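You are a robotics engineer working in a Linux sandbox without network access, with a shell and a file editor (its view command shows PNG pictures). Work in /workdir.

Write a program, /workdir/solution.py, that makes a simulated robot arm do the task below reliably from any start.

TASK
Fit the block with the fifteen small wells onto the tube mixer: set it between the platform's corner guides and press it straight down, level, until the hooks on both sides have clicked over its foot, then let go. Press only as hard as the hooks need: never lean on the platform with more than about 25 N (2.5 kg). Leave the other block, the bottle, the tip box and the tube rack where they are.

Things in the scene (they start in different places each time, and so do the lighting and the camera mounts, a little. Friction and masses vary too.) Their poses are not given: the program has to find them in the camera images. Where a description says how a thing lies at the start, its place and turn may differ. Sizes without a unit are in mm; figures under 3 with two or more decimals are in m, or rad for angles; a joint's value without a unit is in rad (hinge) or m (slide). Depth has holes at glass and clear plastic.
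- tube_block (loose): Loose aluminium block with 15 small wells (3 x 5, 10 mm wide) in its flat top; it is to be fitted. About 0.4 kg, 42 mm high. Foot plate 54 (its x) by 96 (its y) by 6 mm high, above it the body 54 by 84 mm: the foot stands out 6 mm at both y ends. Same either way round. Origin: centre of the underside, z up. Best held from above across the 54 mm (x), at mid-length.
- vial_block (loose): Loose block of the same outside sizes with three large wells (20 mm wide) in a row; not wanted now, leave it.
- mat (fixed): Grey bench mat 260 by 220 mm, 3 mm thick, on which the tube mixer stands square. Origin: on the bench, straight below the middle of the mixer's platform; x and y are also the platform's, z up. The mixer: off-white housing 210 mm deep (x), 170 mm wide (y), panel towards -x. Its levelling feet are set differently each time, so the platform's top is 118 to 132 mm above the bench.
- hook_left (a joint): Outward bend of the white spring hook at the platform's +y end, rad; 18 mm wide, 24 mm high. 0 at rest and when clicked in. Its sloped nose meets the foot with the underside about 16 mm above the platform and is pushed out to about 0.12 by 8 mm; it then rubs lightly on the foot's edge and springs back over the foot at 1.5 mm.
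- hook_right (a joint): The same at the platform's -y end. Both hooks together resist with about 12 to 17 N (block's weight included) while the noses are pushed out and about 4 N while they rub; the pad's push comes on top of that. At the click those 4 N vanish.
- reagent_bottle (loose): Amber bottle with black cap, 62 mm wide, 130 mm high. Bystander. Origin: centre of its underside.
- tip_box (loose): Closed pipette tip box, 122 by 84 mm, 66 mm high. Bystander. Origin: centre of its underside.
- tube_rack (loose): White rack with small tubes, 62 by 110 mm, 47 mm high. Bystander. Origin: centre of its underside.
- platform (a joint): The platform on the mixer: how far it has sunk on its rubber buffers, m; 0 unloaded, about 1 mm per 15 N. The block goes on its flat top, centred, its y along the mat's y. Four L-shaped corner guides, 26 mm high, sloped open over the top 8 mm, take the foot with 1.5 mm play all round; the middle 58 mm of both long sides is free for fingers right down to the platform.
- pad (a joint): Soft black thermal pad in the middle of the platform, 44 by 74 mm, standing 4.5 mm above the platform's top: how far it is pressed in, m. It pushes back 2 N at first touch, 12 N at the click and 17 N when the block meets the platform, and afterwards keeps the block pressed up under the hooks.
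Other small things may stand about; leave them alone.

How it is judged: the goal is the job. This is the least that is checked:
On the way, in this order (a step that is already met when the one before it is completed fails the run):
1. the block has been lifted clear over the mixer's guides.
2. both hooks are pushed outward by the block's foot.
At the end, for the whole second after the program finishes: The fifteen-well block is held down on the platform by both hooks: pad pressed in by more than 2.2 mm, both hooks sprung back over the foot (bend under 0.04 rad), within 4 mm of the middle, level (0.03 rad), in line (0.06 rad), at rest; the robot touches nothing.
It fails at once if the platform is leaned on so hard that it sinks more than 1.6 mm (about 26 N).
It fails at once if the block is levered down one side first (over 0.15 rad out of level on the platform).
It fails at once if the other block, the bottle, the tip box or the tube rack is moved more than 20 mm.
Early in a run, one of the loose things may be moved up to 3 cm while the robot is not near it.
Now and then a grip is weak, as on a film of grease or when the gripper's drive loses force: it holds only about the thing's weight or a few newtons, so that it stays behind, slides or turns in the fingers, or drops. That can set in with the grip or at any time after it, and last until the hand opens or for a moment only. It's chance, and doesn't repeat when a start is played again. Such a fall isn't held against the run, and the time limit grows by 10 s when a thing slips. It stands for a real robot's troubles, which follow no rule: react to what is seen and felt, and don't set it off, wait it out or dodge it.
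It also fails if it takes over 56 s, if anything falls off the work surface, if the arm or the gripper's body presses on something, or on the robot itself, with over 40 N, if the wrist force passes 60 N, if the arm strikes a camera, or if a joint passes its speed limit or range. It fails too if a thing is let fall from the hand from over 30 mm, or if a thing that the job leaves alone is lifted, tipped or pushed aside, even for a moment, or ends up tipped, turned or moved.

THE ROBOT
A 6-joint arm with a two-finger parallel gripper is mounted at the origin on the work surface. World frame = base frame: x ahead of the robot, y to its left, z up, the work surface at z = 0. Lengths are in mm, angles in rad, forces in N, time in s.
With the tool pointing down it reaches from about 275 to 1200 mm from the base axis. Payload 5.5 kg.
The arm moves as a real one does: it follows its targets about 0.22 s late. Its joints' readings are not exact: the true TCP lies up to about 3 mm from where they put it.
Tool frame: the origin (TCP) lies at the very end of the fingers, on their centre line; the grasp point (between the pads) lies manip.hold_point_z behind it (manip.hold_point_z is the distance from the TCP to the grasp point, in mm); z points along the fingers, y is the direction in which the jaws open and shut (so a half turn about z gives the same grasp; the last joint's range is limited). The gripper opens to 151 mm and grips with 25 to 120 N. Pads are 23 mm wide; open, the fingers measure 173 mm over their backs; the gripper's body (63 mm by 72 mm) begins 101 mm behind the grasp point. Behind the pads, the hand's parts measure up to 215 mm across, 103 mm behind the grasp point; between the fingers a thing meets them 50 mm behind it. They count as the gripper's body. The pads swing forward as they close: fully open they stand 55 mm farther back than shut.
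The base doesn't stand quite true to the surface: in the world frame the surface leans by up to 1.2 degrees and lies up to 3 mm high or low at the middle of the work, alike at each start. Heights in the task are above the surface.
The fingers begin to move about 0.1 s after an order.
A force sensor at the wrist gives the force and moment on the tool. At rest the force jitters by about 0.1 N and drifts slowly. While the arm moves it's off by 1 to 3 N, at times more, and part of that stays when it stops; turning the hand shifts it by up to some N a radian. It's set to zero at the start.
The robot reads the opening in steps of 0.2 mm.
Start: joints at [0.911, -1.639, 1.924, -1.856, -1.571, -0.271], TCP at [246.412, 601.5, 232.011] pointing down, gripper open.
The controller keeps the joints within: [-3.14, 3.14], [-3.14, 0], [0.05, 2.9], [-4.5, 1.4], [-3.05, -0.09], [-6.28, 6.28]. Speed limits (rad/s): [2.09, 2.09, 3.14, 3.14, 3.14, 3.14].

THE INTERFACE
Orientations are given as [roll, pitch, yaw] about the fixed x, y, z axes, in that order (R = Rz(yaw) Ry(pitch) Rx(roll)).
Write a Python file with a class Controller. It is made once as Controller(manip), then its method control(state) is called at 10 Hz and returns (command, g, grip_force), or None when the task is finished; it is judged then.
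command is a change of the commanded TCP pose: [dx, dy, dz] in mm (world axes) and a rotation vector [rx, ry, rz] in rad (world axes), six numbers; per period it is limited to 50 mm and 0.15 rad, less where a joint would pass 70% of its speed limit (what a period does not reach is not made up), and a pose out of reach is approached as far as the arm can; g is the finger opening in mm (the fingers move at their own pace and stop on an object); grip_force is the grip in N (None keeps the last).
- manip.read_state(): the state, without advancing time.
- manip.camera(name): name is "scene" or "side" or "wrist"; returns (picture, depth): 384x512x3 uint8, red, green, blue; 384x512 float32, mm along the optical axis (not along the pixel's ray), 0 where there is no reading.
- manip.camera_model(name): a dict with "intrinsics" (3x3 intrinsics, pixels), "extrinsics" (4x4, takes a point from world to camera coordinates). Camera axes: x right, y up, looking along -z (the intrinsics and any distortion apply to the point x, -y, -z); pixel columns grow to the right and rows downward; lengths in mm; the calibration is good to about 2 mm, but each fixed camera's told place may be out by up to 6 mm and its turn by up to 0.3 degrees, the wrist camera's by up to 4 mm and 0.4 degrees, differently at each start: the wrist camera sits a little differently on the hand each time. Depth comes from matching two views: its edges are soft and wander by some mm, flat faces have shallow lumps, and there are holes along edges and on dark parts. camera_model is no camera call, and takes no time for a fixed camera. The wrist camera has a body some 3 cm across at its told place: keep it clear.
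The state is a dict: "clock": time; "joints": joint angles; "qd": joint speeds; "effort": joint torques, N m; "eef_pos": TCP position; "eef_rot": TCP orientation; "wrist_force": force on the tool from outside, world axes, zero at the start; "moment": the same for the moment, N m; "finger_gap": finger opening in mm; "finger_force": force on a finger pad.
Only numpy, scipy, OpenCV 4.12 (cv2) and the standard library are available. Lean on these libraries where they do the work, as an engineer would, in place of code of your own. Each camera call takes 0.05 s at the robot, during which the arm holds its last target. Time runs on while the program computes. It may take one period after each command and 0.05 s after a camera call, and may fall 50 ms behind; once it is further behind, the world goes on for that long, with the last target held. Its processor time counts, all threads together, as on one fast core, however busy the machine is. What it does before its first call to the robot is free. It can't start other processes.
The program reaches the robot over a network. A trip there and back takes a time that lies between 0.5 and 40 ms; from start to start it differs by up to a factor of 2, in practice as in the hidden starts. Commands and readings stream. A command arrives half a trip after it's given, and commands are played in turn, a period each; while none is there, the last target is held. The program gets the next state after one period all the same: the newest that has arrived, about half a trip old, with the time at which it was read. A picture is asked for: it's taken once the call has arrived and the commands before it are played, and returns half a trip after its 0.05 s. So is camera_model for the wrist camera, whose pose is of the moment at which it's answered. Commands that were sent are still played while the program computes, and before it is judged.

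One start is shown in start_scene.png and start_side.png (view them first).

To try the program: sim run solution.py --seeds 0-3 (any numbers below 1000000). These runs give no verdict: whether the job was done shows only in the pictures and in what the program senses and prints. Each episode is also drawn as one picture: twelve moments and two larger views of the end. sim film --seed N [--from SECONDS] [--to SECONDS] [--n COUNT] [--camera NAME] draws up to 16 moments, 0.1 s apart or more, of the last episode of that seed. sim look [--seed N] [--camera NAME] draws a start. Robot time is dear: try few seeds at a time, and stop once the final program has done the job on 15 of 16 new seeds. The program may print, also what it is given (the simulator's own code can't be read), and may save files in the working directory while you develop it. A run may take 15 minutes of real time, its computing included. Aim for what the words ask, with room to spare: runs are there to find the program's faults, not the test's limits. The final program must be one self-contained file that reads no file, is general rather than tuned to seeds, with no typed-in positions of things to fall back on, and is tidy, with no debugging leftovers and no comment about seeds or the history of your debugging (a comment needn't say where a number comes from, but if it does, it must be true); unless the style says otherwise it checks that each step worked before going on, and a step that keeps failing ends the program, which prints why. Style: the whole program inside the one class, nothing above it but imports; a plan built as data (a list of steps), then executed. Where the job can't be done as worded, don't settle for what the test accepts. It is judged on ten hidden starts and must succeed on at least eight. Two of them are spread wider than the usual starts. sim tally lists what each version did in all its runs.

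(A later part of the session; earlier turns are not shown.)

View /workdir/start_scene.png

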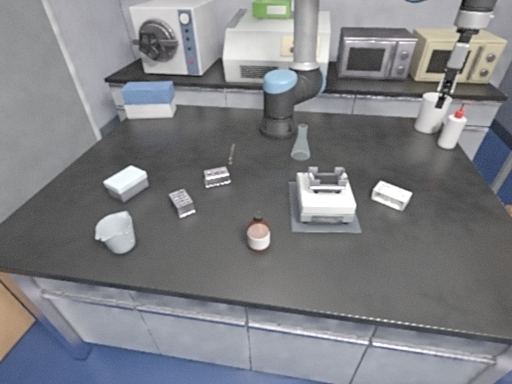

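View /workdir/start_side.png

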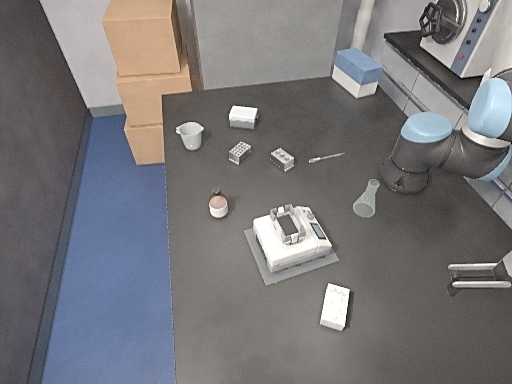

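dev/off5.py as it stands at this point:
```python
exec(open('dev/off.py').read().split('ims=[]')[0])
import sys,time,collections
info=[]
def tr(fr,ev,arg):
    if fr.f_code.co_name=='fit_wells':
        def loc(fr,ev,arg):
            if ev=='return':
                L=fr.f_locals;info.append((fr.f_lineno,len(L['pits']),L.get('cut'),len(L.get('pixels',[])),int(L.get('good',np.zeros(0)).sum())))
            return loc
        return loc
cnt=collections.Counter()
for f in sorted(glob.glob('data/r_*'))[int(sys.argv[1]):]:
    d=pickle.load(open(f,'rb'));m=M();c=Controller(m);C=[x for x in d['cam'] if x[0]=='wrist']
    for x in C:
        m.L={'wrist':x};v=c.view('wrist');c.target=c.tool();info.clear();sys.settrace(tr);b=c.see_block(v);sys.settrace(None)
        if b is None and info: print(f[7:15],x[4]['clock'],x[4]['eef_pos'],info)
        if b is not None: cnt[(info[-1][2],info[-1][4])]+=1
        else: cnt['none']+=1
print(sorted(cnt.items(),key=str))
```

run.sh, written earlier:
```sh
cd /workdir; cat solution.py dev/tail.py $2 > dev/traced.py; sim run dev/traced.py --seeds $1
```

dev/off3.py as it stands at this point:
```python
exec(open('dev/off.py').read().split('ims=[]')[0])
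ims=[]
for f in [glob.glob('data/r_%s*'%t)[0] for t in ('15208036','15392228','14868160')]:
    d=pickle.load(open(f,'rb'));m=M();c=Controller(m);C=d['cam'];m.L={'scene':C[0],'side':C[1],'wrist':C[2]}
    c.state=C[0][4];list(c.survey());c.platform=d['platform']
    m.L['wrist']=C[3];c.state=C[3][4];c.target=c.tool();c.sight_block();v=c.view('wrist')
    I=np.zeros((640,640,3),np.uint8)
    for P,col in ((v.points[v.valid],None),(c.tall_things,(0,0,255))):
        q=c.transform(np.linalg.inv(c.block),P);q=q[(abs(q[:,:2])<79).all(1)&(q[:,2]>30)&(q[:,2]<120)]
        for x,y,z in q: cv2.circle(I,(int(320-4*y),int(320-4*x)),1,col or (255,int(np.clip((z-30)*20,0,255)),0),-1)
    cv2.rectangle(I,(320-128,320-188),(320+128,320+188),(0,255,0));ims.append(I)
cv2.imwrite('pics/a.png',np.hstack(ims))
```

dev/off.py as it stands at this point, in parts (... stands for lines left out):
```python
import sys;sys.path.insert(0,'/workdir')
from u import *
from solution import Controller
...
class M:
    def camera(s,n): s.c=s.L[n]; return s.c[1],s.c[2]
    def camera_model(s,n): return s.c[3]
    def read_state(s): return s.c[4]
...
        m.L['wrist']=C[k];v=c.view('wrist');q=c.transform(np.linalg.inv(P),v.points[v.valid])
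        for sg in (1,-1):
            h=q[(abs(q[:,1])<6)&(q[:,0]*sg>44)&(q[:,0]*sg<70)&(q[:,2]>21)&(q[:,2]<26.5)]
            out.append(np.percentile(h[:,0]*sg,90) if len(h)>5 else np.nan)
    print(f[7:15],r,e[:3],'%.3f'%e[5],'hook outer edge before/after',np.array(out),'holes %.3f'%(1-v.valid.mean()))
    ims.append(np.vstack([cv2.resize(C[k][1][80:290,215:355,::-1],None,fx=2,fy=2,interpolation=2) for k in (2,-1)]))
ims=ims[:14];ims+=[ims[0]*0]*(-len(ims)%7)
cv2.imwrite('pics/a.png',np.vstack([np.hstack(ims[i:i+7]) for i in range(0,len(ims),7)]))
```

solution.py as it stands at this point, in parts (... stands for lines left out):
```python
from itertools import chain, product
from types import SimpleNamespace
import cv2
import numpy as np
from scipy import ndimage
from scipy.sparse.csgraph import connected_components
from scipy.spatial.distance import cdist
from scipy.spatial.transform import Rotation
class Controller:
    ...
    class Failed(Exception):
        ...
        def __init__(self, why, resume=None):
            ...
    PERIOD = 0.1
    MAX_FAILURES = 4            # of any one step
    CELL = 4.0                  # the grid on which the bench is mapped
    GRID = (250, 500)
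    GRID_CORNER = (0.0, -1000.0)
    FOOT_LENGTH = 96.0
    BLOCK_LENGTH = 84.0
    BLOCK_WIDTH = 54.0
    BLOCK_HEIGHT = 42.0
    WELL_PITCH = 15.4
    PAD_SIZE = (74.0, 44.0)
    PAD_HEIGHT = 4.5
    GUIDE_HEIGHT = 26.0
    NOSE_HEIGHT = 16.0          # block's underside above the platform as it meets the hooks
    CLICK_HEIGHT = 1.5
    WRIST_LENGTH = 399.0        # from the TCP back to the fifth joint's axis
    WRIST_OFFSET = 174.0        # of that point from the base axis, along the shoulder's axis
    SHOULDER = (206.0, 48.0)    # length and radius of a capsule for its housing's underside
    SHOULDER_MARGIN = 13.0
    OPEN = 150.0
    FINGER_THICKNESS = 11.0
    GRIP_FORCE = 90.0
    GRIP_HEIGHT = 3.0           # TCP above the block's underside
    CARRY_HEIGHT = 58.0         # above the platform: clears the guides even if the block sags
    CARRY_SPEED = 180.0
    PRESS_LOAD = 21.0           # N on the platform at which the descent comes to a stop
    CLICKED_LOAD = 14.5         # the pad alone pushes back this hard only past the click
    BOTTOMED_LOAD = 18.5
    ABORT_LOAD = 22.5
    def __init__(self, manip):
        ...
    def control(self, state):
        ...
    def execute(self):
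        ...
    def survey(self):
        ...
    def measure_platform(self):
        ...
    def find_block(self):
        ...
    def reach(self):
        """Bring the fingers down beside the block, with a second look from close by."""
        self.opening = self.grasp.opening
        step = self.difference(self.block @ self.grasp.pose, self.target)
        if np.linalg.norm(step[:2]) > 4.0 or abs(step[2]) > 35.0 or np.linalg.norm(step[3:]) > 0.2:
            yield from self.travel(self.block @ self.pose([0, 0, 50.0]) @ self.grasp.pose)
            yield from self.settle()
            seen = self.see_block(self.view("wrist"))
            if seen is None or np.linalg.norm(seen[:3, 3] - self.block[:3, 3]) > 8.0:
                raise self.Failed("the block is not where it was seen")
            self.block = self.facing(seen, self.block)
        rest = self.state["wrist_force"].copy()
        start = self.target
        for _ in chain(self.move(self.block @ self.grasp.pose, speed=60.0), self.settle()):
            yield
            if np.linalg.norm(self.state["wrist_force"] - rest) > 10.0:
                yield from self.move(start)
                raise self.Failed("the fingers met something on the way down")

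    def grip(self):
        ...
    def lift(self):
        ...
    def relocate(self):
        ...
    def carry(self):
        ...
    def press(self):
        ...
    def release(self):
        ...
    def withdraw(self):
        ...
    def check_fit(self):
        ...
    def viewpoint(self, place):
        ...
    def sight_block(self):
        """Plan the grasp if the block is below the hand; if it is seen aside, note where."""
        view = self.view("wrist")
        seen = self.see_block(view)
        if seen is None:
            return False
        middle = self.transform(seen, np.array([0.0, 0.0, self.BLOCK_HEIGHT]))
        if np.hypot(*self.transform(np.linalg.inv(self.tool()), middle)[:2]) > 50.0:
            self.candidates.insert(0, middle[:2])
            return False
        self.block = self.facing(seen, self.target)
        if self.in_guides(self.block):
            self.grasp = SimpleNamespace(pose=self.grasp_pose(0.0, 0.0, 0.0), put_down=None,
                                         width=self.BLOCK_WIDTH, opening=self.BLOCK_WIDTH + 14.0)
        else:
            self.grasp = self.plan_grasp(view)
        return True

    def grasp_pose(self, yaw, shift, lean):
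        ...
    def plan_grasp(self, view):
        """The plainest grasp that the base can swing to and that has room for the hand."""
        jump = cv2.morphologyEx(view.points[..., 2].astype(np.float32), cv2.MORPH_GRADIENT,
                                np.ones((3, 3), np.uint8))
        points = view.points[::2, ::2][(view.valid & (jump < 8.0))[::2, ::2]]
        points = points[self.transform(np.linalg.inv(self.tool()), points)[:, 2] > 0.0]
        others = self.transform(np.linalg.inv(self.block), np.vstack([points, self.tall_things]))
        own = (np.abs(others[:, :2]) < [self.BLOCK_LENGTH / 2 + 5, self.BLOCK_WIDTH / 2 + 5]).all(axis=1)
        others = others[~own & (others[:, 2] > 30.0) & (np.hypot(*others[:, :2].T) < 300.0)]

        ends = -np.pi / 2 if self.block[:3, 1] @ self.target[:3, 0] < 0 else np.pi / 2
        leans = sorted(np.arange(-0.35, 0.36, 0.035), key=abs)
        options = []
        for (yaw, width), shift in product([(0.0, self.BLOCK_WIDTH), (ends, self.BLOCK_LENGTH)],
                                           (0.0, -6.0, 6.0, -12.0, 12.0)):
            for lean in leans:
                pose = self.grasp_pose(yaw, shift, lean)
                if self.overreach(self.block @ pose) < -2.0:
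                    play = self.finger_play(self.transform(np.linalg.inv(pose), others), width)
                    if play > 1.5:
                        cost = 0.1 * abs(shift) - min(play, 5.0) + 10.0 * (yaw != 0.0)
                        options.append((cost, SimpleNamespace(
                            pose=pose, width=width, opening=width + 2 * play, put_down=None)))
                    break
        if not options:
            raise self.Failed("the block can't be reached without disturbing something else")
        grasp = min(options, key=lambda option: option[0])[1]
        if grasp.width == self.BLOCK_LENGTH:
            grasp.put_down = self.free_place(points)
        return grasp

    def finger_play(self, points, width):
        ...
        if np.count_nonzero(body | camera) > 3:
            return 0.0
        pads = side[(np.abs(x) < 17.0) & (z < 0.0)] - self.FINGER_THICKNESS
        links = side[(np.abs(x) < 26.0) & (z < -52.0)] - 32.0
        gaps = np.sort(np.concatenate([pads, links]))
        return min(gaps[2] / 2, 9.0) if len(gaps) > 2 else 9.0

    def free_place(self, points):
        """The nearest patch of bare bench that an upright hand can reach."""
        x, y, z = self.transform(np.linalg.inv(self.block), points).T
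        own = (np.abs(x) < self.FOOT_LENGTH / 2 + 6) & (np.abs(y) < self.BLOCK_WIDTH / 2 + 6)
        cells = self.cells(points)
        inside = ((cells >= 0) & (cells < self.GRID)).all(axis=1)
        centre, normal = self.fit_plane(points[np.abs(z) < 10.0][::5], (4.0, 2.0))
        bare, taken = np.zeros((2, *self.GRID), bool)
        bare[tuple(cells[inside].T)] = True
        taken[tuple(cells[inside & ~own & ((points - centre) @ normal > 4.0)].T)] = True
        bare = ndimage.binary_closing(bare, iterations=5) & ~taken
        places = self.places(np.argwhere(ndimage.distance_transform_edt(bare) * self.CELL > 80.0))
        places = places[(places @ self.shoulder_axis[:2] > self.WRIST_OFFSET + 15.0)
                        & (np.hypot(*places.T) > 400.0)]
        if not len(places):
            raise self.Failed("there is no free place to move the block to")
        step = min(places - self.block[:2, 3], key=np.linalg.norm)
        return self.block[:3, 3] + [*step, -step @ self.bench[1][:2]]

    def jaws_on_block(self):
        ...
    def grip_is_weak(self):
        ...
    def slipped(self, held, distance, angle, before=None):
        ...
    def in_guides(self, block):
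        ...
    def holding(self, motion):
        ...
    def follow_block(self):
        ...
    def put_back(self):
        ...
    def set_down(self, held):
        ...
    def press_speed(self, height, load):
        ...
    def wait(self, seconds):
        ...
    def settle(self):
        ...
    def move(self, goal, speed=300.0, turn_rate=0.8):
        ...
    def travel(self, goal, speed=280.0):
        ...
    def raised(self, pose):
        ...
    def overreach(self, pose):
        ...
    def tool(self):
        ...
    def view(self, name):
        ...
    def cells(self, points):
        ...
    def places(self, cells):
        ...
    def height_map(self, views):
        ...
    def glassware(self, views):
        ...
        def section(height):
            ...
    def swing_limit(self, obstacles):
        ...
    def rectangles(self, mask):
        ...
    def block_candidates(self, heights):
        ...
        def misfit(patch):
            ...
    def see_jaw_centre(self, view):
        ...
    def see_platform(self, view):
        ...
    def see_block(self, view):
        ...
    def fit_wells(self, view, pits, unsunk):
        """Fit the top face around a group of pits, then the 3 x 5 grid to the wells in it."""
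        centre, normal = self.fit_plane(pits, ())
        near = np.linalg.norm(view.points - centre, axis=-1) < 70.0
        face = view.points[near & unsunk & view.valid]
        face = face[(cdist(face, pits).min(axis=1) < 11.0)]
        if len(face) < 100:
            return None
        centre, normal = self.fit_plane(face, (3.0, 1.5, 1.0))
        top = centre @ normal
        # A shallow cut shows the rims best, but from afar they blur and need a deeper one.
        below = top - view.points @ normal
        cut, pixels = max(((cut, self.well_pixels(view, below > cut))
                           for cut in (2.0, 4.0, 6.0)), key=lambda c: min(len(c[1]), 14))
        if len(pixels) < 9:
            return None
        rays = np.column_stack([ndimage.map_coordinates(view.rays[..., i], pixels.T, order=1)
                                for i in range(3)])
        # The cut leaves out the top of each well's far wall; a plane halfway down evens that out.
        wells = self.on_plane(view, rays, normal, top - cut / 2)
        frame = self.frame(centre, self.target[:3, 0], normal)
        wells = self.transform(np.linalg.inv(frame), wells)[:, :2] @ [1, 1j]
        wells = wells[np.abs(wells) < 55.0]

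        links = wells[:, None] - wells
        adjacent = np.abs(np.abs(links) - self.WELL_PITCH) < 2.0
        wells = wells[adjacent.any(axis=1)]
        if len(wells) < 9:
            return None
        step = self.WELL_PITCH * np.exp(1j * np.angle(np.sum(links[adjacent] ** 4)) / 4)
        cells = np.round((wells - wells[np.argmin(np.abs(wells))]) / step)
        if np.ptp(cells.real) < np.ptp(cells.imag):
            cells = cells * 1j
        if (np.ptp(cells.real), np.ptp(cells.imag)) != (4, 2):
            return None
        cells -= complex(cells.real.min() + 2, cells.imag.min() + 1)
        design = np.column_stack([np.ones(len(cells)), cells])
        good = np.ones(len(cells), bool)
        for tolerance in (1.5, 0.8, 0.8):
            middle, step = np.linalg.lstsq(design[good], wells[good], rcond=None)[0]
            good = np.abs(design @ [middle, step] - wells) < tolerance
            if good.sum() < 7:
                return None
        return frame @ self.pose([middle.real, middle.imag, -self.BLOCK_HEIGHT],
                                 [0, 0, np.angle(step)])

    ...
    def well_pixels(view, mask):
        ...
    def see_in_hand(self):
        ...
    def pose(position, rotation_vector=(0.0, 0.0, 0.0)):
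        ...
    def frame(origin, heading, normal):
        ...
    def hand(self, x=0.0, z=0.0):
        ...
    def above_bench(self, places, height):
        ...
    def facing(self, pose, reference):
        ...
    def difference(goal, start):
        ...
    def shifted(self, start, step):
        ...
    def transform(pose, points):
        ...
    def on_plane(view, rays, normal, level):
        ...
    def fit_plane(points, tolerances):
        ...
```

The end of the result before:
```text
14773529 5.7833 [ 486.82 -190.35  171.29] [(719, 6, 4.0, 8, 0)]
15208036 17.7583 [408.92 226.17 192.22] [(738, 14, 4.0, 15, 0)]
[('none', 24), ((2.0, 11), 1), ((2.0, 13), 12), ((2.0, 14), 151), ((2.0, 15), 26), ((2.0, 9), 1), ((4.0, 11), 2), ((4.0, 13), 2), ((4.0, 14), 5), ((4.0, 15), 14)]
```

```bash
cd /workdir; python3 - <<'E'
s=open('solution.py').read()
def between(a,b,new):
    global s
    i=s.index(a);j=s.index(b,i)
    s=s[:i]+new+s[j:]
between("        if np.ptp(cells.real) < np.ptp","        design = np.col",'''
        def on_grid(cells):
            return (np.abs(cells.real) <= 2) & (np.abs(cells.imag) <= 1)

        cells = max((cells * turn - complex(i, j)
                     for turn, i, j in product((1, 1j), range(-2, 3), range(-2, 3))),
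                    key=lambda cells: on_grid(cells).sum())
        cells, wells = cells[on_grid(cells)], wells[on_grid(cells)]
        if (np.ptp(cells.real), np.ptp(cells.imag)) != (4, 2):
            return None
''')
open('solution.py','w').write(s)
E
python3 dev/off5.py 0
cat > dev/inj2.py <<'E'

Traced=Controller
class Controller(Traced):
    def swing_limit(s,o): return np.array([-np.sin(-.62),np.cos(-.62),0])
    def finger_play(s,p,w):
        if w<60 and s.picked_at is None: return 0
        return super().finger_play(p,w)
E
bash dev/run.sh 13; bash dev/run.sh 11 dev/inj2.py; sim tally | tail -3
```

```text
14773529 5.7833 [ 486.82 -190.35  171.29] [(719, 6, 4.0, 8, 0)]
[('none', 23), ((2.0, 11), 1), ((2.0, 13), 12), ((2.0, 14), 151), ((2.0, 15), 26), ((2.0, 9), 1), ((4.0, 11), 3), ((4.0, 13), 2), ((4.0, 14), 5), ((4.0, 15), 14)]
seed 13: ran (29.82 s, 0.08 s of it while the program computed)
  peaks (forces smoothed over 0.04 s; joint_speed as a share of its limit): {'wrist_N': 12.68, 'joint_speed': 0.41}
  printed:
    plat [547.7   78.21 127.87] [ -3.48 -20.07] jaw 2.32 limit -0.729 cands [[486.0, -258.0], [618.0, -214.0], [531.0, 451.0]]
    5.9 block [ 486.78 -284.65   -3.28] [-0.01 -0.02] yaw 0.05 grasp [-6.08  2.32  6.66 -0.    0.28  0.  ] open 72 None
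    12.1 grip in hand (array([7.63, 2.38, 5.69]), array([  5.14, 278.35,  -1.84])) ff 93
    12.9 lift in hand (array([7.76, 2.49, 5.75]), array([  0.57, 281.03,   0.2 ])) ff 94
    16.7 carry in hand (array([7.77, 2.45, 5.71]), array([  1.96, 280.78,  -0.83])) ff 94
    17.9 carry in hand (array([7.7 , 2.34, 5.67]), array([  2.76, 280.35,  -1.7 ])) ff 94
    SEAT [ 0.26 -0.1   1.85] [ 3.61 -0.64 -4.18]
    28.4 s: the block is fitted.
    press: max load 14.9, max nose 11.7, min h -0.93, lateral [5.51 4.22] W 3.6
    min q1 -0.729 log 16089637_2023 [('surve', 0.0), ('measu', 0.2), ('find ', 3.7), ('reach', 5.9), ('grip', 10.7), ('lift', 12.1), ('move ', 12.9), ('carry', 12.9), ('press', 17.9), ('relea', 25.6), ('withd', 26.4), ('check', 28.2)]
seed 13 drawn, picture: /workdir/pics/film_29_13.png
1 run
seed 11: ran (18.42 s, 0.25 s of it while the program computed)
  peaks (forces smoothed over 0.04 s; joint_speed as a share of its limit): {'wrist_N': 1.39, 'joint_speed': 0.41}
  printed:
    plat [443.72 227.21 119.02] [ -3.8  -13.23] jaw 1.46 limit -0.620 cands [[604.0, -256.0], [463.0, -279.0], [518.0, 439.0]]
    7.6 s: 'find the block' failed: there is no free place to move the block to
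    8.8 s: 'find the block' failed: there is no free place to move the block to
    12.2 s: 'find the block' failed: no upright fifteen-well block in sight
    17.0 s: 'find the block' failed: there is no free place to move the block to
    Giving up: 'find the block' keeps failing.
    min q1 -0.622 log 16143524_3599 [('surve', 0.0), ('measu', 0.2), ('find ', 3.1), ('find ', 7.6), ('find ', 8.8), ('find ', 12.2)]
seed 11 drawn, picture: /workdir/pics/film_30_11.png
1 run
version 13, dev/traced.py: 1 runs, on seeds 13; peak wrist force 13 N, highest fall 0 mm, largest shift of a thing to be left alone 0 mm
version 14, dev/traced.py: 1 runs, on seeds 11; peak wrist force 1 N, highest fall 0 mm, largest shift of a thing to be left alone 0 mm
The program as it stands hasn't run.
```

```bash
cd /workdir; cat > dev/off6.py <<'E'
exec(open('dev/off.py').read().split('ims=[]')[0])
import sys
ims=[]
def tr(fr,ev,arg):
    if fr.f_code.co_name=='free_place':
        def loc(fr,ev,arg):
            if ev=='return':
                L=fr.f_locals;I=np.dstack([L['bare']*200,L['bare']*200,L['taken']*255]).astype(np.uint8)
                if arg is not None: cv2.circle(I,tuple(int(a) for a in c.cells(arg)[::-1]),2,(0,0,0),-1)
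                cv2.circle(I,tuple(int(a) for a in c.cells(c.block[:3,3])[::-1]),2,(255,0,0),-1)
                ims.append(cv2.resize(I[50:230,110:290],None,fx=2,fy=2,interpolation=0));print(c.block[:3,3],arg)
            return loc
        return loc
for f in sorted(glob.glob('data/r_*')):
    d=pickle.load(open(f,'rb'));m=M();c=Controller(m);C=d['cam'];m.L={'scene':C[0],'side':C[1],'wrist':C[2]}
    c.state=C[0][4];list(c.survey());c.platform=d['platform'];c.shoulder_axis=np.array([-np.sin(-.72),np.cos(-.72),0])
    fp=c.finger_play;c.finger_play=lambda p,w:0 if w<60 else fp(p,w)
    for x in C[3:5]:
        m.L['wrist']=x;c.state=x[4];c.target=c.tool()
        if x[4]['eef_pos'][2]<150: break
        sys.settrace(tr)
        try:
            if c.sight_block():break
        except c.Failed as e: print(f,e);break
        finally: sys.settrace(None)
ims+=[ims[0]*0]*(-len(ims)%5)
cv2.imwrite('pics/a.png',np.vstack([np.hstack(ims[i:i+5]) for i in range(0,len(ims),5)]))
E
python3 dev/off6.py
```

View /workdir/pics/a.png

```text
[ 653.61 -319.99   -4.95] [ 690.   -322.     -5.08]
[ 645.75 -155.4    -3.7 ] [ 646.   -154.     -3.68]
[ 646.17 -202.61   -1.86] [ 646.   -202.     -1.86]
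[ 596.94 -209.71   -8.07] [ 610.   -190.     -7.81]
[ 458.18 -216.28   -4.17] [ 490.  -178.    -3.7]
[ 458.78 -174.93   -5.02] [ 474.  -162.    -4.8]
[ 486.43 -284.16   -3.09] [ 518.   -202.     -2.11]
[ 458.21 -216.24   -4.18] [ 490.  -178.    -3.7]
[ 620.74 -144.27   -0.25] [ 622.   -146.     -0.27]
[ 486.78 -284.65   -3.28] [ 518.  -202.    -2.3]
[ 457.12 -253.12   -5.29] [ 490.   -178.     -4.35]
```

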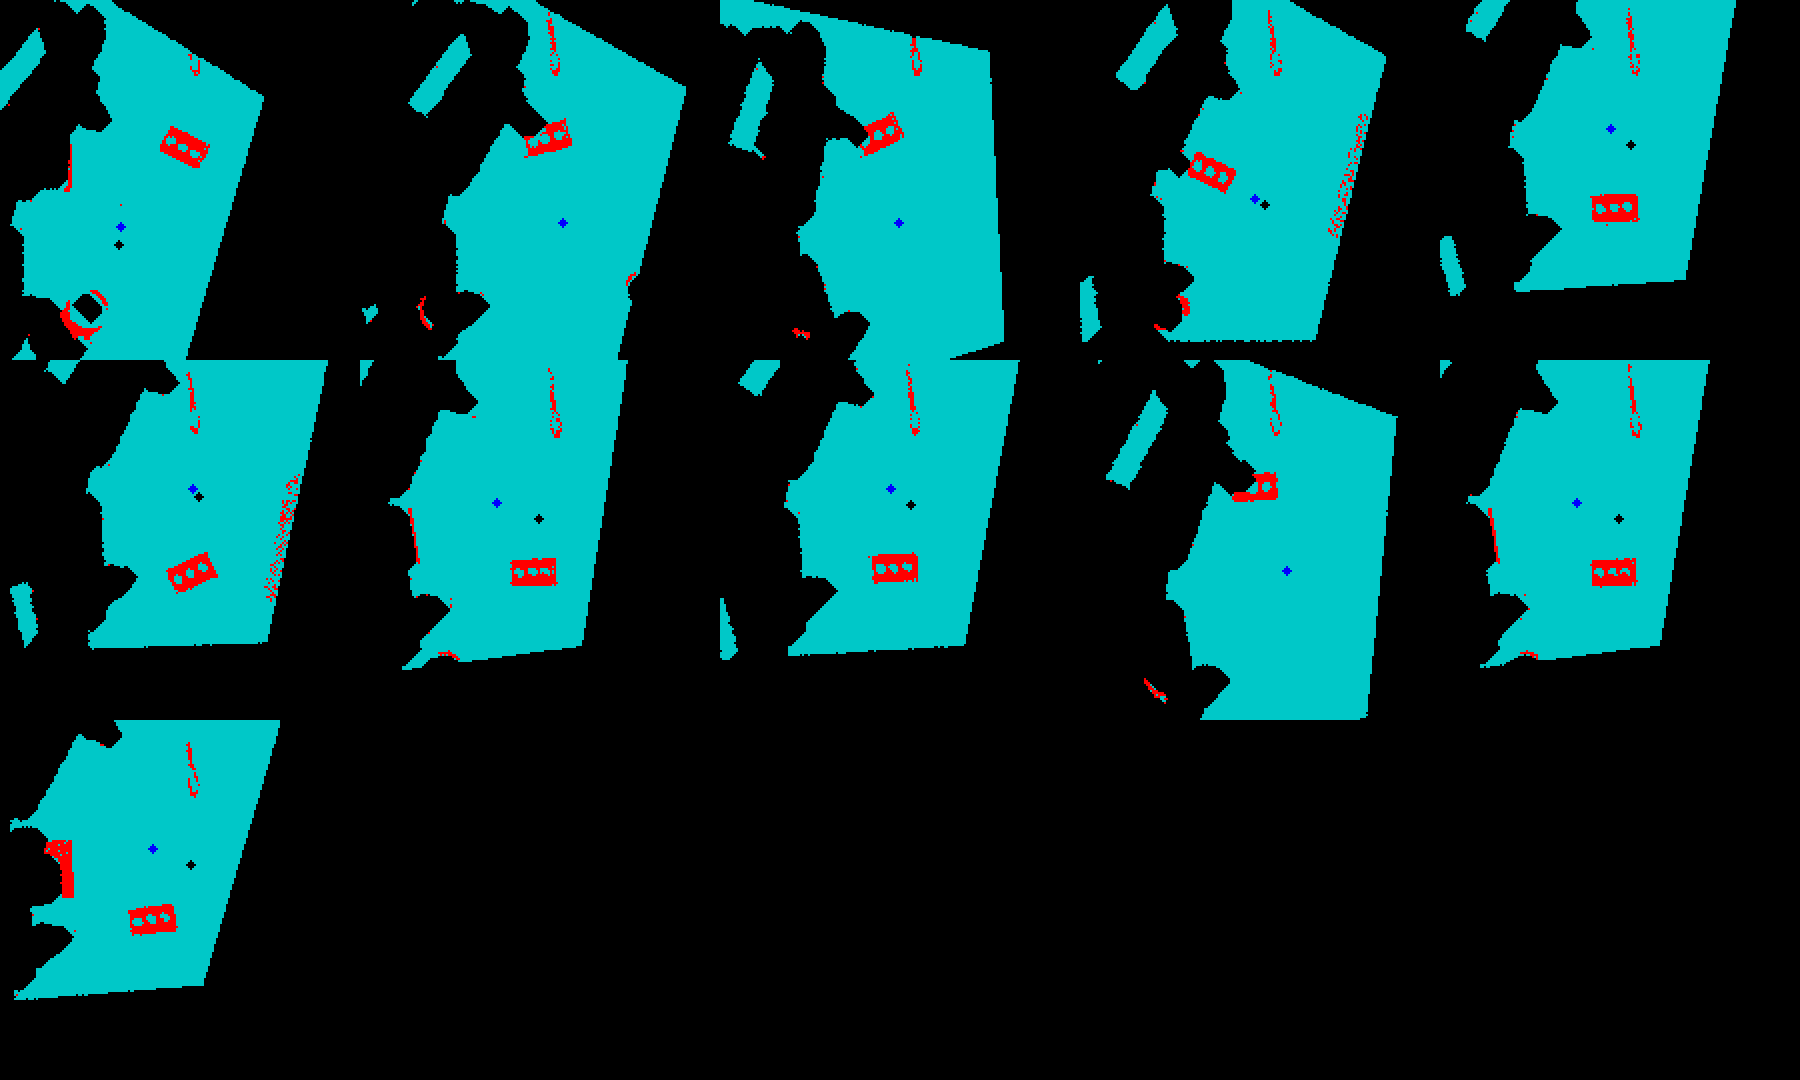

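```bash
cd /workdir; sed -i 's/self.CELL > 80.0/self.CELL > 72.0/; s/self.WRIST_OFFSET + 15.0/self.WRIST_OFFSET + 10.0/' solution.py; sed -i 's/-.62/-.70/g' dev/inj2.py; bash dev/run.sh 11 dev/inj2.py; sim tally | tail -2; sim film --seed 11 --from 8 --to 27 --n 16 --camera wrist
```

```text
seed 11: ran (37.25 s)
  peaks (forces smoothed over 0.04 s; joint_speed as a share of its limit): {'wrist_N': 15.65, 'joint_speed': 0.44}
  printed:
    plat [443.71 226.76 119.04] [ -3.69 -13.12] jaw 1.37 limit -0.700 cands [[604.0, -256.0], [463.0, -279.0], [518.0, 439.0]]
    7.4 block [ 456.49 -253.36   -5.37] [-0.01 -0.02] yaw 2.51 grasp [ 1.37  5.34  6.11  0.19  0.19 -1.56] open 102 [ 502.   -182.     -4.48]
    12.3 grip in hand (array([6.65, 1.62, 5.62]), array([ -194.01,   197.92, -1564.93])) ff 99
    13.3 lift in hand (array([6.63, 1.65, 5.75]), array([ -193.63,   197.06, -1567.35])) ff 104
    16.3 move it within reach in hand (array([6.88, 1.67, 5.68]), array([ -197.61,   199.91, -1565.11])) ff 104
    19.1 block [ 501.5  -180.86   -4.81] [-0.01 -0.01] yaw -0.64 grasp [-0.    1.37  3.    0.    0.   -0.  ] open 72 None
    23.4 s: 'reach around the block' failed: the block is not where it was seen
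    23.8 block [ 507.59 -186.56   34.52] [-0.2   0.13] yaw -2.20 grasp [ 0.77  1.37  3.36  0.   -0.03  0.  ] open 72 None
    27.8 s: 'reach around the block' failed: the block is not where it was seen
    28.2 block [ 493.1  -188.82   72.91] [-0.03  0.35] yaw 2.52 grasp [-0.    1.37  3.    0.    0.   -0.  ] open 72 None
    32.1 s: 'reach around the block' failed: the block is not where it was seen
    32.5 block [ 485.   -169.43  107.39] [0.17 0.2 ] yaw 0.89 grasp [-0.    1.37  3.    0.    0.   -0.  ] open 72 None
    35.9 s: 'reach around the block' failed: the block is not where it was seen
    Giving up: 'reach around the block' keeps failing.
    min q1 -0.700 log 16202863_4730 [('surve', 0.0), ('measu', 0.2), ('find ', 3.1), ('reach', 7.4), ('grip', 10.9), ('lift', 12.3), ('move ', 13.3), ('find ', 18.2), ('reach', 19.1), ('find ', 23.4), ('reach', 23.8), ('find ', 27.8), ('reach', 28.2), ('find ', 32.1), ('reach', 32.5)]
seed 11 drawn, picture: /workdir/pics/film_31_11.png
1 run
version 15, dev/traced.py: 1 runs, on seeds 11; peak wrist force 16 N, highest fall 0 mm, largest shift of a thing to be left alone 0 mm
The program as it stands hasn't run.
picture: /workdir/pics/part_13_11.png
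```

```bash
cd /workdir; python3 - <<'E'
s=open('solution.py').read()
def rep(a,b,n=1):
    global s
    assert s.count(a)==n,(a,s.count(a))
    s=s.replace(a,b)
rep('''        self.opening = self.grasp.opening
        step =''','''        step =''')
rep('''            yield from self.travel(self.block @ self.pose([0, 0, 50.0]) @ self.grasp.pose)
''','''            above = self.block @ self.pose([0, 0, 50.0]) @ self.grasp.pose
            if self.target[2, 3] < above[2, 3]:
                # The fingers may still be around the block: keep their opening until clear.
                yield from self.move(self.pose([0, 0, above[2, 3] - self.target[2, 3]]) @ self.target)
            self.opening = self.grasp.opening
            yield from self.travel(above)
''')
rep('''        rest = self.state["wrist_force"].copy()
''','''        self.opening = self.grasp.opening
        rest = self.state["wrist_force"].copy()
''')
rep("self.block = self.facing(seen, self.target)","self.block = self.facing(seen, self.platform)")
open('solution.py','w').write(s)
E
bash dev/run.sh 11 dev/inj2.py; sim tally | tail -2; cat solution.py
```

```text
seed 11: ran (43.75 s, 0.47 s of it while the program computed)
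  peaks (forces smoothed over 0.04 s; joint_speed as a share of its limit): {'wrist_N': 15.07, 'joint_speed': 0.44}
  printed:
    plat [443.62 227.07 119.02] [ -3.77 -13.18] jaw 1.43 limit -0.700 cands [[604.0, -256.0], [463.0, -279.0], [518.0, 439.0]]
    7.7 block [ 456.72 -253.19   -5.31] [-0.01 -0.02] yaw 2.50 grasp [ 1.43  5.34  6.11  0.19  0.19 -1.56] open 102 [ 502.   -182.     -4.41]
    12.7 grip in hand (array([6.54, 1.69, 5.73]), array([ -188.84,   190.89, -1563.18])) ff 99
    13.7 lift in hand (array([6.58, 1.82, 5.79]), array([ -193.89,   189.09, -1564.01])) ff 104
    16.8 move it within reach in hand (array([6.85, 1.89, 5.72]), array([ -196.06,   192.2 , -1564.73])) ff 104
    19.6 block [ 501.66 -180.43   -4.76] [-0.01 -0.02] yaw 2.51 grasp [-0.    1.43  3.    0.    0.   -0.  ] open 72 None
    27.1 grip in hand (array([-0.01,  1.65,  3.92]), array([ 0.15, -2.32, -1.04])) ff 92
    28.0 lift in hand (array([-0.08,  1.59,  4.  ]), array([ 1.  , -3.64, -5.47])) ff 94
    32.0 carry in hand (array([-0.15,  1.72,  3.98]), array([-0.08, -4.98, -1.8 ])) ff 94
    33.2 carry in hand (array([-0.1 ,  1.56,  3.88]), array([ 3.21, -5.78, -0.93])) ff 94
    SEAT [ 0.2  -0.04  2.03] [ 2.94 -2.15 -2.36]
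    42.4 s: the block is fitted.
    press: max load 14.9, max nose 10.7, min h 0.08, lateral [2.53 4.26] W 3.8
    min q1 -0.700 log 16289451_6920 [('surve', 0.0), ('measu', 0.2), ('find ', 3.1), ('reach', 7.7), ('grip', 11.3), ('lift', 12.7), ('move ', 13.7), ('find ', 18.8), ('reach', 19.6), ('grip', 25.7), ('lift', 27.1), ('move ', 28.0), ('carry', 28.0), ('press', 33.2), ('relea', 40.2), ('withd', 40.9), ('check', 42.2)]
seed 11 drawn, picture: /workdir/pics/film_32_11.png
1 run
version 16, dev/traced.py: 1 runs, on seeds 11; peak wrist force 15 N, highest fall 1 mm, largest shift of a thing to be left alone 0 mm
The program as it stands hasn't run.
from itertools import chain, product
from types import SimpleNamespace

import cv2
import numpy as np
from scipy import ndimage
from scipy.sparse.csgraph import connected_components
from scipy.spatial.distance import cdist
from scipy.spatial.transform import Rotation


class Controller:
    """Fits the fifteen-well block onto the tube mixer.

    Poses are 4x4 matrices in mm. The block's and the platform's frames have x along
    the long side, z up and the origin in the middle of the faces that meet. Both are
    measured with the wrist camera, so that its mounting error cancels between them.
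    """

    class Failed(Exception):
        """A step did not work; `resume` overrides the plan's step to go back to."""

        def __init__(self, why, resume=None):
            super().__init__(why)
            self.resume = resume

    PERIOD = 0.1
    MAX_FAILURES = 4            # of any one step

    CELL = 4.0                  # the grid on which the bench is mapped
    GRID = (250, 500)
    GRID_CORNER = (0.0, -1000.0)

    FOOT_LENGTH = 96.0
    BLOCK_LENGTH = 84.0
    BLOCK_WIDTH = 54.0
    BLOCK_HEIGHT = 42.0
    WELL_PITCH = 15.4
    PAD_SIZE = (74.0, 44.0)
    PAD_HEIGHT = 4.5
    GUIDE_HEIGHT = 26.0
    NOSE_HEIGHT = 16.0          # block's underside above the platform as it meets the hooks
    CLICK_HEIGHT = 1.5

    WRIST_LENGTH = 399.0        # from the TCP back to the fifth joint's axis
    WRIST_OFFSET = 174.0        # of that point from the base axis, along the shoulder's axis
    SHOULDER = (206.0, 48.0)    # length and radius of a capsule for its housing's underside
    SHOULDER_MARGIN = 13.0

    OPEN = 150.0
    FINGER_THICKNESS = 11.0
    GRIP_FORCE = 90.0
    GRIP_HEIGHT = 3.0           # TCP above the block's underside
    CARRY_HEIGHT = 58.0         # above the platform: clears the guides even if the block sags
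    CARRY_SPEED = 180.0

    PRESS_LOAD = 21.0           # N on the platform at which the descent comes to a stop
    CLICKED_LOAD = 14.5         # the pad alone pushes back this hard only past the click
    BOTTOMED_LOAD = 18.5
    ABORT_LOAD = 22.5

    def __init__(self, manip):
        self.manip = manip
        self.plan = [
            # name, action, step to go back to if it fails
            ("survey the bench", self.survey, "survey the bench"),
            ("measure the platform", self.measure_platform, "measure the platform"),
            ("find the block", self.find_block, "find the block"),
            ("reach around the block", self.reach, "find the block"),
            ("grip", self.grip, "find the block"),
            ("lift", self.lift, "find the block"),
            ("move it within reach", self.relocate, "find the block"),
            ("carry", self.carry, "find the block"),
            ("press", self.press, "find the block"),
            ("release", self.release, "release"),
            ("withdraw", self.withdraw, "withdraw"),
            ("check the fit", self.check_fit, "find the block"),
        ]
        self.script = self.execute()
        self.state = None
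        self.target = None              # commanded TCP pose
        self.opening = self.OPEN
        self.jaw_centre = 0.0           # tool y at which the wrist camera sees the jaws' middle
        self.bench = None               # point and normal
        self.tall_things = None         # points on their tops
        self.shoulder_axis = None       # its direction at the base's swing limit
        self.candidates = []            # places where the block may be
        self.platform = None
        self.block = None
        self.picked_at = None           # block's and hand's poses before the last lift
        self.in_hand = None             # block's pose in the tool frame
        self.grasp = None               # hand's pose on the block, width held, opening
        self.free_force = np.zeros(3)   # wrist force with the block hanging free
        self.weight = 4.0

    # ------------------------------------------------------------------ execution

    def control(self, state):
        self.state = state
        if self.target is None:
            self.target = self.tool()
        before = self.target.copy()
        try:
            next(self.script)
        except StopIteration:
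            return None
        return self.difference(self.target, before), self.opening, self.GRIP_FORCE

    def execute(self):
        """Run the plan. A step may return the name of the step to go on with."""
        names = [step[0] for step in self.plan]
        failures = dict.fromkeys(names, 0)
        index = 0
        while index < len(self.plan):
            name, action, fallback = self.plan[index]
            try:
                following = yield from action()
                index = names.index(following) if following else index + 1
            except self.Failed as failure:
                failures[name] += 1
                print(f"{self.state['clock']:.1f} s: '{name}' failed: {failure}")
                if failures[name] >= self.MAX_FAILURES:
                    print(f"Giving up: '{name}' keeps failing.")
                    return
                index = names.index(failure.resume or fallback)
        print(f"{self.state['clock']:.1f} s: the block is fitted.")

    # ---------------------------------------------------------------------- steps

    def survey(self):
        """Roughly locate the platform, the blocks and obstacles with the fixed cameras."""
        yield
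        views = self.view("scene"), self.view("side")
        self.bench, heights = self.height_map(views)
        platforms = [r for r in self.rectangles(heights > 109)
                     if 95 < r.length < 160 and 60 < r.width < 125]
        if not platforms:
            raise self.Failed("no mixer platform in the fixed cameras' pictures")
        best = min(platforms, key=lambda r: abs(r.length - 120) + abs(r.width - 85))
        platform = self.frame(self.above_bench(best.centre, 125.0),
                              [np.cos(best.yaw), np.sin(best.yaw), 0.0], self.bench[1])
        self.platform = self.facing(platform, self.tool())
        self.candidates = self.block_candidates(heights)
        tall = ndimage.binary_opening(heights > 56, np.ones((3, 3)))
        self.tall_things = self.above_bench(self.places(np.argwhere(tall)), heights[tall])
        solids = [(r.centre, r.length / 2) for r in self.rectangles(heights > 109)]
        self.shoulder_axis = self.swing_limit(solids + self.glassware(views))

    def measure_platform(self):
        self.opening = self.OPEN
        yield from self.travel(self.platform @ self.hand(x=-20.0, z=20.0))
        yield from self.settle()
        view = self.view("wrist")
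        self.jaw_centre = self.see_jaw_centre(view)
        self.platform = self.see_platform(view)

    def find_block(self):
        """Look from where the hand is if it has had the block, then over each likely place."""
        if self.grasp is not None:
            self.candidates = []
            yield from self.release()
            if self.sight_block():
                return
            yield from self.move(self.raised(self.target))
            self.opening = self.OPEN
            yield from self.wait(0.6)
            if self.sight_block():
                return
        if not self.candidates:
            heights = self.height_map((self.view("scene"), self.view("side")))[1]
            self.candidates = self.block_candidates(heights) + [self.platform[:2, 3]]
        while self.candidates:
            yield from self.travel(self.viewpoint(self.candidates.pop(0)))
            yield from self.settle()
            if self.sight_block():
                return
        raise self.Failed("no upright fifteen-well block in sight")

    def reach(self):
        """Bring the fingers down beside the block, with a second look from close by."""
        step = self.difference(self.block @ self.grasp.pose, self.target)
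        if np.linalg.norm(step[:2]) > 4.0 or abs(step[2]) > 35.0 or np.linalg.norm(step[3:]) > 0.2:
            above = self.block @ self.pose([0, 0, 50.0]) @ self.grasp.pose
            if self.target[2, 3] < above[2, 3]:
                # The fingers may still be around the block: keep their opening until clear.
                yield from self.move(self.pose([0, 0, above[2, 3] - self.target[2, 3]]) @ self.target)
            self.opening = self.grasp.opening
            yield from self.travel(above)
            yield from self.settle()
            seen = self.see_block(self.view("wrist"))
            if seen is None or np.linalg.norm(seen[:3, 3] - self.block[:3, 3]) > 8.0:
                raise self.Failed("the block is not where it was seen")
            self.block = self.facing(seen, self.block)
        self.opening = self.grasp.opening
        rest = self.state["wrist_force"].copy()
        start = self.target
        for _ in chain(self.move(self.block @ self.grasp.pose, speed=60.0), self.settle()):
            yield
            if np.linalg.norm(self.state["wrist_force"] - rest) > 10.0:
                yield from self.move(start)
                raise self.Failed("the fingers met something on the way down")

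    def grip(self):
        """Close slowly: the pads swing forward and would otherwise punch the block down."""
        self.free_force = self.state["wrist_force"] - [0, 0, self.weight]
        while self.opening > self.grasp.width - 6.0:
            self.opening -= 4.0 if self.opening > self.grasp.width + 6.0 else 2.0
            yield
        self.opening = self.grasp.width - 14.0
        yield from self.wait(0.4)
        if not self.jaws_on_block():
            raise self.Failed(f"the fingers closed to {self.state['finger_gap']:.1f} mm")
        if self.grip_is_weak():
            raise self.Failed(f"the fingers grip with only {self.state['finger_force']:.0f} N")
        held = self.see_in_hand()
        if held is None:
            raise self.Failed("the block is not between the fingers")
        self.in_hand = held
        self.block = self.tool() @ held
        return "press" if self.in_guides(self.block) else None

    def lift(self):
        """Lift a little and make sure that the block comes along."""
        self.picked_at = self.block, self.target
        yield from self.move(self.pose([0, 0, 12.0]) @ self.target, speed=40.0)
        yield from self.settle()
        held = self.see_in_hand()
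        if held is None or self.slipped(held, 1.5, 0.03):
            yield from self.set_down(held)
            raise self.Failed("the block did not come up with the hand")
        lost = self.free_force[2] - self.state["wrist_force"][2]
        self.weight = np.clip(self.weight + lost, 3.3, 4.7)

    def relocate(self):
        """A block that could only be taken by its ends is put where it can be taken across."""
        if self.grasp.put_down is None:
            return None
        shift = self.pose(self.grasp.put_down - self.block[:3, 3])
        self.picked_at = tuple(shift @ pose for pose in self.picked_at)
        yield from self.put_back()
        return "find the block"

    def carry(self):
        """Bring the block level and square to just above the guides."""
        hover = self.platform @ self.pose([0, 0, self.CARRY_HEIGHT])
        yield from self.holding(self.travel(hover @ np.linalg.inv(self.in_hand), speed=self.CARRY_SPEED))
        yield from self.follow_block()
        self.free_force = self.state["wrist_force"].copy()
        entry = self.platform @ self.pose([0, 0, self.GUIDE_HEIGHT + 4.0])
        yield from self.holding(self.move(entry @ np.linalg.inv(self.in_hand), speed=50.0))
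        yield from self.follow_block()

    def press(self):
        """Descend at a pace set by the load, giving way sideways, until past the click."""
        to_platform, to_tool = np.linalg.inv(self.platform), np.linalg.inv(self.in_hand)
        axes = self.platform[:3, :3]
        start = to_platform @ self.target @ self.in_hand
        place = start[:3, 3].copy()
        turn = Rotation.from_matrix(start[:3, :3]).as_rotvec()
        level_at = self.NOSE_HEIGHT + 4.0 if place[2] > self.GUIDE_HEIGHT else 1.0
        levelling = max(place[2] - level_at, 1.0)
        trim = np.zeros(6)
        heights = []
        while True:
            height = (to_platform @ self.tool() @ self.in_hand)[2, 3]
            force = (self.state["wrist_force"] - self.free_force) @ axes
            load = force[2]
            heights.append(height)
            stalled = len(heights) > 15 and heights[-15] - height < 0.2
            stuck = stalled or load > self.ABORT_LOAD
            if height < self.CLICK_HEIGHT - 1.2 and load > self.CLICKED_LOAD:
                break
            if height < self.CLICK_HEIGHT and load > self.BOTTOMED_LOAD:
                break
            if not self.jaws_on_block():
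                raise self.Failed("the block has left the fingers")
            if height < -2.5:
                raise self.Failed("the platform does not push back")
            if height < self.NOSE_HEIGHT + 2.0 and self.grip_is_weak():
< truncated lines 301-570 >
... # ----------------------------------------------------------------- perception

    def view(self, name):
        """A depth picture as world points; holes take their nearest reading."""
        depth = self.manip.camera(name)[1]
        model = self.manip.camera_model(name)
        self.state = self.manip.read_state()
        valid = depth > 0
        if name == "wrist":
            depth = depth[tuple(ndimage.distance_transform_edt(
                ~valid, return_distances=False, return_indices=True))]
        (fx, _, cx), (_, fy, cy), _ = model["intrinsics"]
        camera = np.linalg.inv(model["extrinsics"])
        rows, columns = np.indices(depth.shape)
        rays = np.dstack([(columns - cx) / fx, (cy - rows) / fy, -np.ones(depth.shape)])
        rays = (rays.reshape(-1, 3) @ camera[:3, :3].T).reshape(rays.shape)
        return SimpleNamespace(model=model, origin=camera[:3, 3], rays=rays, valid=valid,
                               pixel=depth / fx, points=camera[:3, 3] + rays * depth[..., None])

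    def cells(self, points):
        return np.floor((points[..., :2] - self.GRID_CORNER) / self.CELL).astype(int)

    def places(self, cells):
        return (cells + 0.5) * self.CELL + self.GRID_CORNER

    def height_map(self, views):
        """The bench plane, and the heights above it on the grid."""
        heights = np.zeros(self.GRID, np.float32)
        planes = []
        for view in views:
            points = view.points[view.valid]
            reach = np.hypot(points[:, 0], points[:, 1])
            points = points[(reach > 220) & (reach < 995) & (points[:, 0] > 100)]
            centre, normal = self.fit_plane(points[np.abs(points[:, 2]) < 25][::9], (10, 5, 3))
            planes.append((centre, normal))
            above = (points - centre) @ normal
            keep = (above > 15) & (above < 200)
            np.maximum.at(heights, tuple(self.cells(points[keep]).T), above[keep].astype(np.float32))
        return np.mean(planes, axis=0), ndimage.grey_closing(heights, size=2)

    def glassware(self, views):
        """Centre and radius of tall things that leave a hole in both cameras' depth."""
        places = self.places(np.moveaxis(np.indices(self.GRID), 0, -1))
        close = np.hypot(places[..., 0], places[..., 1]) < sum(self.SHOULDER) + 120.0
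        holes = [cv2.morphologyEx((~view.valid).astype(np.uint8), cv2.MORPH_OPEN, np.ones((3, 3)))
                 for view in views]

        def section(height):
            inside = close.copy()
            points = self.above_bench(places[close], height)
            for view, hole in zip(views, holes):
                seen = self.transform(view.model["extrinsics"], points) * [1, -1, -1]
                u, v, w = view.model["intrinsics"] @ seen.T
                inside[close] &= ndimage.map_coordinates(hole, [v / w, u / w], order=0) > 0
            return inside

        low = section(20.0)
        labels, count = ndimage.label(section(110.0) & low)
        found = []
        for label in range(1, count + 1):
            if np.count_nonzero(labels == label) > 12:
                centre = places[labels == label].mean(axis=0)
                foot = np.count_nonzero(np.linalg.norm(places[low] - centre, axis=1) < 70.0)
                found.append((centre, self.CELL * np.sqrt(foot / np.pi)))
        return found

    def swing_limit(self, obstacles):
        """The shoulder's direction when the base has swung right as far as it safely can.

        The shoulder housing sticks out sideways, low enough to sweep tall things aside.
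        """
        length, radius = self.SHOULDER
        for angle in np.arange(self.state["joints"][0], -1.5, -0.005):
            axis = np.array([-np.sin(angle), np.cos(angle)])
            if any(np.linalg.norm(centre - axis * np.clip(centre @ axis, 0.0, length))
                   < radius + size + self.SHOULDER_MARGIN for centre, size in obstacles):
                break
        return np.append(axis, 0.0)

    def rectangles(self, mask):
        """Bounding rectangles of the solid patches in a mask on the height map."""
        mask = cv2.morphologyEx(mask.astype(np.uint8), cv2.MORPH_OPEN, np.ones((5, 5)))
        found = []
        for outline in cv2.findContours(mask, cv2.RETR_EXTERNAL, cv2.CHAIN_APPROX_SIMPLE)[0]:
            corners = self.places(outline[:, 0, ::-1])
            centre, (a, b), angle = cv2.minAreaRect(corners.astype(np.float32))
            found.append(SimpleNamespace(centre=np.array(centre), length=max(a, b), width=min(a, b),
                                         yaw=np.radians(angle if a > b else angle + 90)))
        return found

    def block_candidates(self, heights):
        """Places of things about as high as a block, the likeliest first."""
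        taller = ndimage.binary_dilation(ndimage.binary_opening(heights > 56), iterations=2)
        patches = [r for r in self.rectangles((heights > 33) & (heights < 56) & ~taller)
                   if r.length > 45 and r.width > 28]

        def misfit(patch):
            row, column = self.cells(patch.centre)
            top = np.percentile(heights[row - 6:row + 7, column - 6:column + 7], 70)
            return (abs(top - self.BLOCK_HEIGHT)
                    + 0.05 * (abs(patch.length - 86) + abs(patch.width - 54)))

        return [patch.centre for patch in sorted(patches, key=misfit)]

    def see_jaw_centre(self, view):
        """Midway between the open pads' inner faces, as the wrist camera sees them."""
        x, y, z = self.transform(np.linalg.inv(self.tool()), view.points[view.valid]).T
        pads = (np.abs(x) < 16) & (np.abs(z + 74) < 10) & (np.abs(np.abs(y) - self.OPEN / 2) < 8)
        faces = y[pads & (y < 0)], y[pads & (y > 0)]
        return np.mean([np.median(f) for f in faces]) if min(map(len, faces)) > 50 else 0.0

    def see_platform(self, view):
        """The platform's pose from the outline of its raised pad."""
        x, y, z = np.moveaxis(self.transform(np.linalg.inv(self.platform), view.points), -1, 0)
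        radius = np.hypot(x, y)
        bench = view.points[view.valid & (np.abs(z + 125) < 25) & (radius < 400)]
        middle = view.points[(radius < 15) & (np.abs(z) < 25)]
        if len(bench) < 2000 or len(middle) < 100:
            raise self.Failed("the platform is not under the hand", "survey the bench")
        normal = self.fit_plane(bench[::7], (6, 3, 2))[1]
        level = view.points @ normal
        top = np.percentile(middle @ normal, 60)
        mask = (np.abs(level - top) < self.PAD_HEIGHT / 2) & (radius < 70)
        mask = cv2.morphologyEx(mask.astype(np.uint8), cv2.MORPH_OPEN, np.ones((7, 7)))
        outlines = cv2.findContours(mask, cv2.RETR_EXTERNAL, cv2.CHAIN_APPROX_NONE)[0]
        if not outlines:
            raise self.Failed("no pad in sight", "survey the bench")
        outline = max(outlines, key=cv2.contourArea)
        top = np.median(level[cv2.fillPoly(np.zeros_like(mask), [outline], 1) > 0])
        # The mask takes in half of the pad's near wall; a plane a quarter down evens that out.
        edge = self.on_plane(view, view.rays[outline[:, 0, 1], outline[:, 0, 0]],
                             normal, top - self.PAD_HEIGHT / 4)
        frame = self.frame(edge.mean(axis=0), self.platform[:3, 0], normal)
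        flat = self.transform(np.linalg.inv(frame), edge)[:, :2].astype(np.float32)
        size = sorted(cv2.minAreaRect(flat)[1], reverse=True)
        if np.abs(np.subtract(size, self.PAD_SIZE)).max() > 5.0:
            raise self.Failed(f"the pad measures {size[0]:.0f} by {size[1]:.0f} mm",
                              "survey the bench")
        m = cv2.moments(flat)
        yaw = np.arctan2(2 * m["mu11"], m["mu20"] - m["mu02"]) / 2
        return frame @ self.pose([m["m10"] / m["m00"], m["m01"] / m["m00"],
                                  -0.75 * self.PAD_HEIGHT], [0, 0, yaw])

    def see_block(self, view):
        """The block's pose from its grid of wells, or None if it is not in the picture."""
        z = view.points[..., 2].astype(np.float32)
        sunk = cv2.morphologyEx(z, cv2.MORPH_BLACKHAT, np.ones((23, 23), np.uint8))
        pixels = self.well_pixels(view, sunk > 5.0)
        if len(pixels) < 6:
            return None
        rows, columns = np.round(pixels).astype(int).T
        pits = view.points[rows, columns]
        pits[:, 2] += sunk[rows, columns]
        groups = connected_components(cdist(pits, pits) < 1.7 * self.WELL_PITCH)[1]
        for group in np.flatnonzero(np.bincount(groups) >= 6):
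            block = self.fit_wells(view, pits[groups == group], sunk < 1.5)
            if block is not None:
                return block
        return None

    def fit_wells(self, view, pits, unsunk):
        """Fit the top face around a group of pits, then the 3 x 5 grid to the wells in it."""
        centre, normal = self.fit_plane(pits, ())
        near = np.linalg.norm(view.points - centre, axis=-1) < 70.0
        face = view.points[near & unsunk & view.valid]
        face = face[(cdist(face, pits).min(axis=1) < 11.0)]
        if len(face) < 100:
            return None
        centre, normal = self.fit_plane(face, (3.0, 1.5, 1.0))
        top = centre @ normal
        # A shallow cut shows the rims best, but from afar they blur and need a deeper one.
        below = top - view.points @ normal
        cut, pixels = max(((cut, self.well_pixels(view, below > cut))
                           for cut in (2.0, 4.0, 6.0)), key=lambda c: min(len(c[1]), 14))
        if len(pixels) < 9:
            return None
        rays = np.column_stack([ndimage.map_coordinates(view.rays[..., i], pixels.T, order=1)
                                for i in range(3)])
        # The cut leaves out the top of each well's far wall; a plane halfway down evens that out.
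        wells = self.on_plane(view, rays, normal, top - cut / 2)
        frame = self.frame(centre, self.target[:3, 0], normal)
        wells = self.transform(np.linalg.inv(frame), wells)[:, :2] @ [1, 1j]
        wells = wells[np.abs(wells) < 55.0]

        links = wells[:, None] - wells
        adjacent = np.abs(np.abs(links) - self.WELL_PITCH) < 2.0
        wells = wells[adjacent.any(axis=1)]
        if len(wells) < 9:
            return None
        step = self.WELL_PITCH * np.exp(1j * np.angle(np.sum(links[adjacent] ** 4)) / 4)
        cells = np.round((wells - wells[np.argmin(np.abs(wells))]) / step)

        def on_grid(cells):
            return (np.abs(cells.real) <= 2) & (np.abs(cells.imag) <= 1)

        cells = max((cells * turn - complex(i, j)
                     for turn, i, j in product((1, 1j), range(-2, 3), range(-2, 3))),
                    key=lambda cells: on_grid(cells).sum())
        cells, wells = cells[on_grid(cells)], wells[on_grid(cells)]
        if (np.ptp(cells.real), np.ptp(cells.imag)) != (4, 2):
            return None
        design = np.column_stack([np.ones(len(cells)), cells])
        good = np.ones(len(cells), bool)
        for tolerance in (1.5, 0.8, 0.8):
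            middle, step = np.linalg.lstsq(design[good], wells[good], rcond=None)[0]
            good = np.abs(design @ [middle, step] - wells) < tolerance
            if good.sum() < 7:
                return None
        return frame @ self.pose([middle.real, middle.imag, -self.BLOCK_HEIGHT],
                                 [0, 0, np.angle(step)])

    @staticmethod
    def well_pixels(view, mask):
        """Row and column of each blob in the mask with the size and shape of a small well."""
        _, _, stats, centres = cv2.connectedComponentsWithStats(mask.astype(np.uint8), connectivity=4)
        centres, stats = centres[1:, ::-1], stats[1:]
        scale = view.pixel[tuple(np.round(centres).astype(int).T)]
        area = stats[:, cv2.CC_STAT_AREA] * scale ** 2
        extent = stats[:, [cv2.CC_STAT_WIDTH, cv2.CC_STAT_HEIGHT]].max(axis=1) * scale
        return centres[(area > 35.0) & (area < 150.0) & (extent < 16.5)]

    def see_in_hand(self):
        """The block's pose in the tool frame, or None if it is not between the fingers."""
        seen = self.see_block(self.view("wrist"))
        if seen is None:
            return None
        held = self.facing(np.linalg.inv(self.tool()) @ seen, np.linalg.inv(self.grasp.pose))
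        return held if np.linalg.norm(held[:3, 3]) < 45.0 else None

    # ------------------------------------------------------------------- geometry

    @staticmethod
    def pose(position, rotation_vector=(0.0, 0.0, 0.0)):
        pose = np.eye(4)
        pose[:3, :3] = Rotation.from_rotvec(rotation_vector).as_matrix()
        pose[:3, 3] = position
        return pose

    @staticmethod
    def frame(origin, heading, normal):
        """Pose with z along `normal` and x as near to `heading` as can be."""
        y = np.cross(normal, heading)
        y /= np.linalg.norm(y)
        pose = np.eye(4)
        pose[:3] = np.column_stack([np.cross(y, normal), y, normal / np.linalg.norm(normal), origin])
        return pose

    def hand(self, x=0.0, z=0.0):
        """Tool pose in a thing's frame: pointing down, jaws across its width."""
        return self.pose([x, 0.0, z], [np.pi, 0.0, 0.0])

    def above_bench(self, places, height):
        centre, normal = self.bench
        z = centre[2] - (places - centre[:2]) @ normal[:2] / normal[2] + height
        return np.concatenate([places, np.asarray(z)[..., None]], axis=-1)

    def facing(self, pose, reference):
        """The pose or its half turn, whichever has its x nearer to the reference's."""
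        if pose[:3, 0] @ reference[:3, 0] >= 0:
            return pose
        return pose @ self.pose([0, 0, 0], [0, 0, np.pi])

    @staticmethod
    def difference(goal, start):
        """Translation and rotation vector that take `start` to `goal`."""
        turn = Rotation.from_matrix(goal[:3, :3] @ start[:3, :3].T)
        return np.concatenate([goal[:3, 3] - start[:3, 3], turn.as_rotvec()])

    def shifted(self, start, step):
        """The pose that differs from `start` by `step`."""
        pose = self.pose(start[:3, 3] + step[:3], step[3:])
        pose[:3, :3] = pose[:3, :3] @ start[:3, :3]
        return pose

    @staticmethod
    def transform(pose, points):
        return (points.reshape(-1, 3) @ pose[:3, :3].T + pose[:3, 3]).reshape(points.shape)

    @staticmethod
    def on_plane(view, rays, normal, level):
        return view.origin + rays * ((level - view.origin @ normal) / (rays @ normal))[:, None]

    @staticmethod
    def fit_plane(points, tolerances):
        """Centre and upward normal, refitted to the points within each tolerance in turn."""
        inliers = points
        for tolerance in (*tolerances, np.inf):
            centre = inliers.mean(axis=0)
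            normal = np.linalg.eigh(np.cov(inliers.T))[1][:, 0]
            close = np.abs((points - centre) @ normal) < tolerance
            if close.sum() >= 3:
                inliers = points[close]
        return centre, normal if normal[2] > 0 else -normal
```

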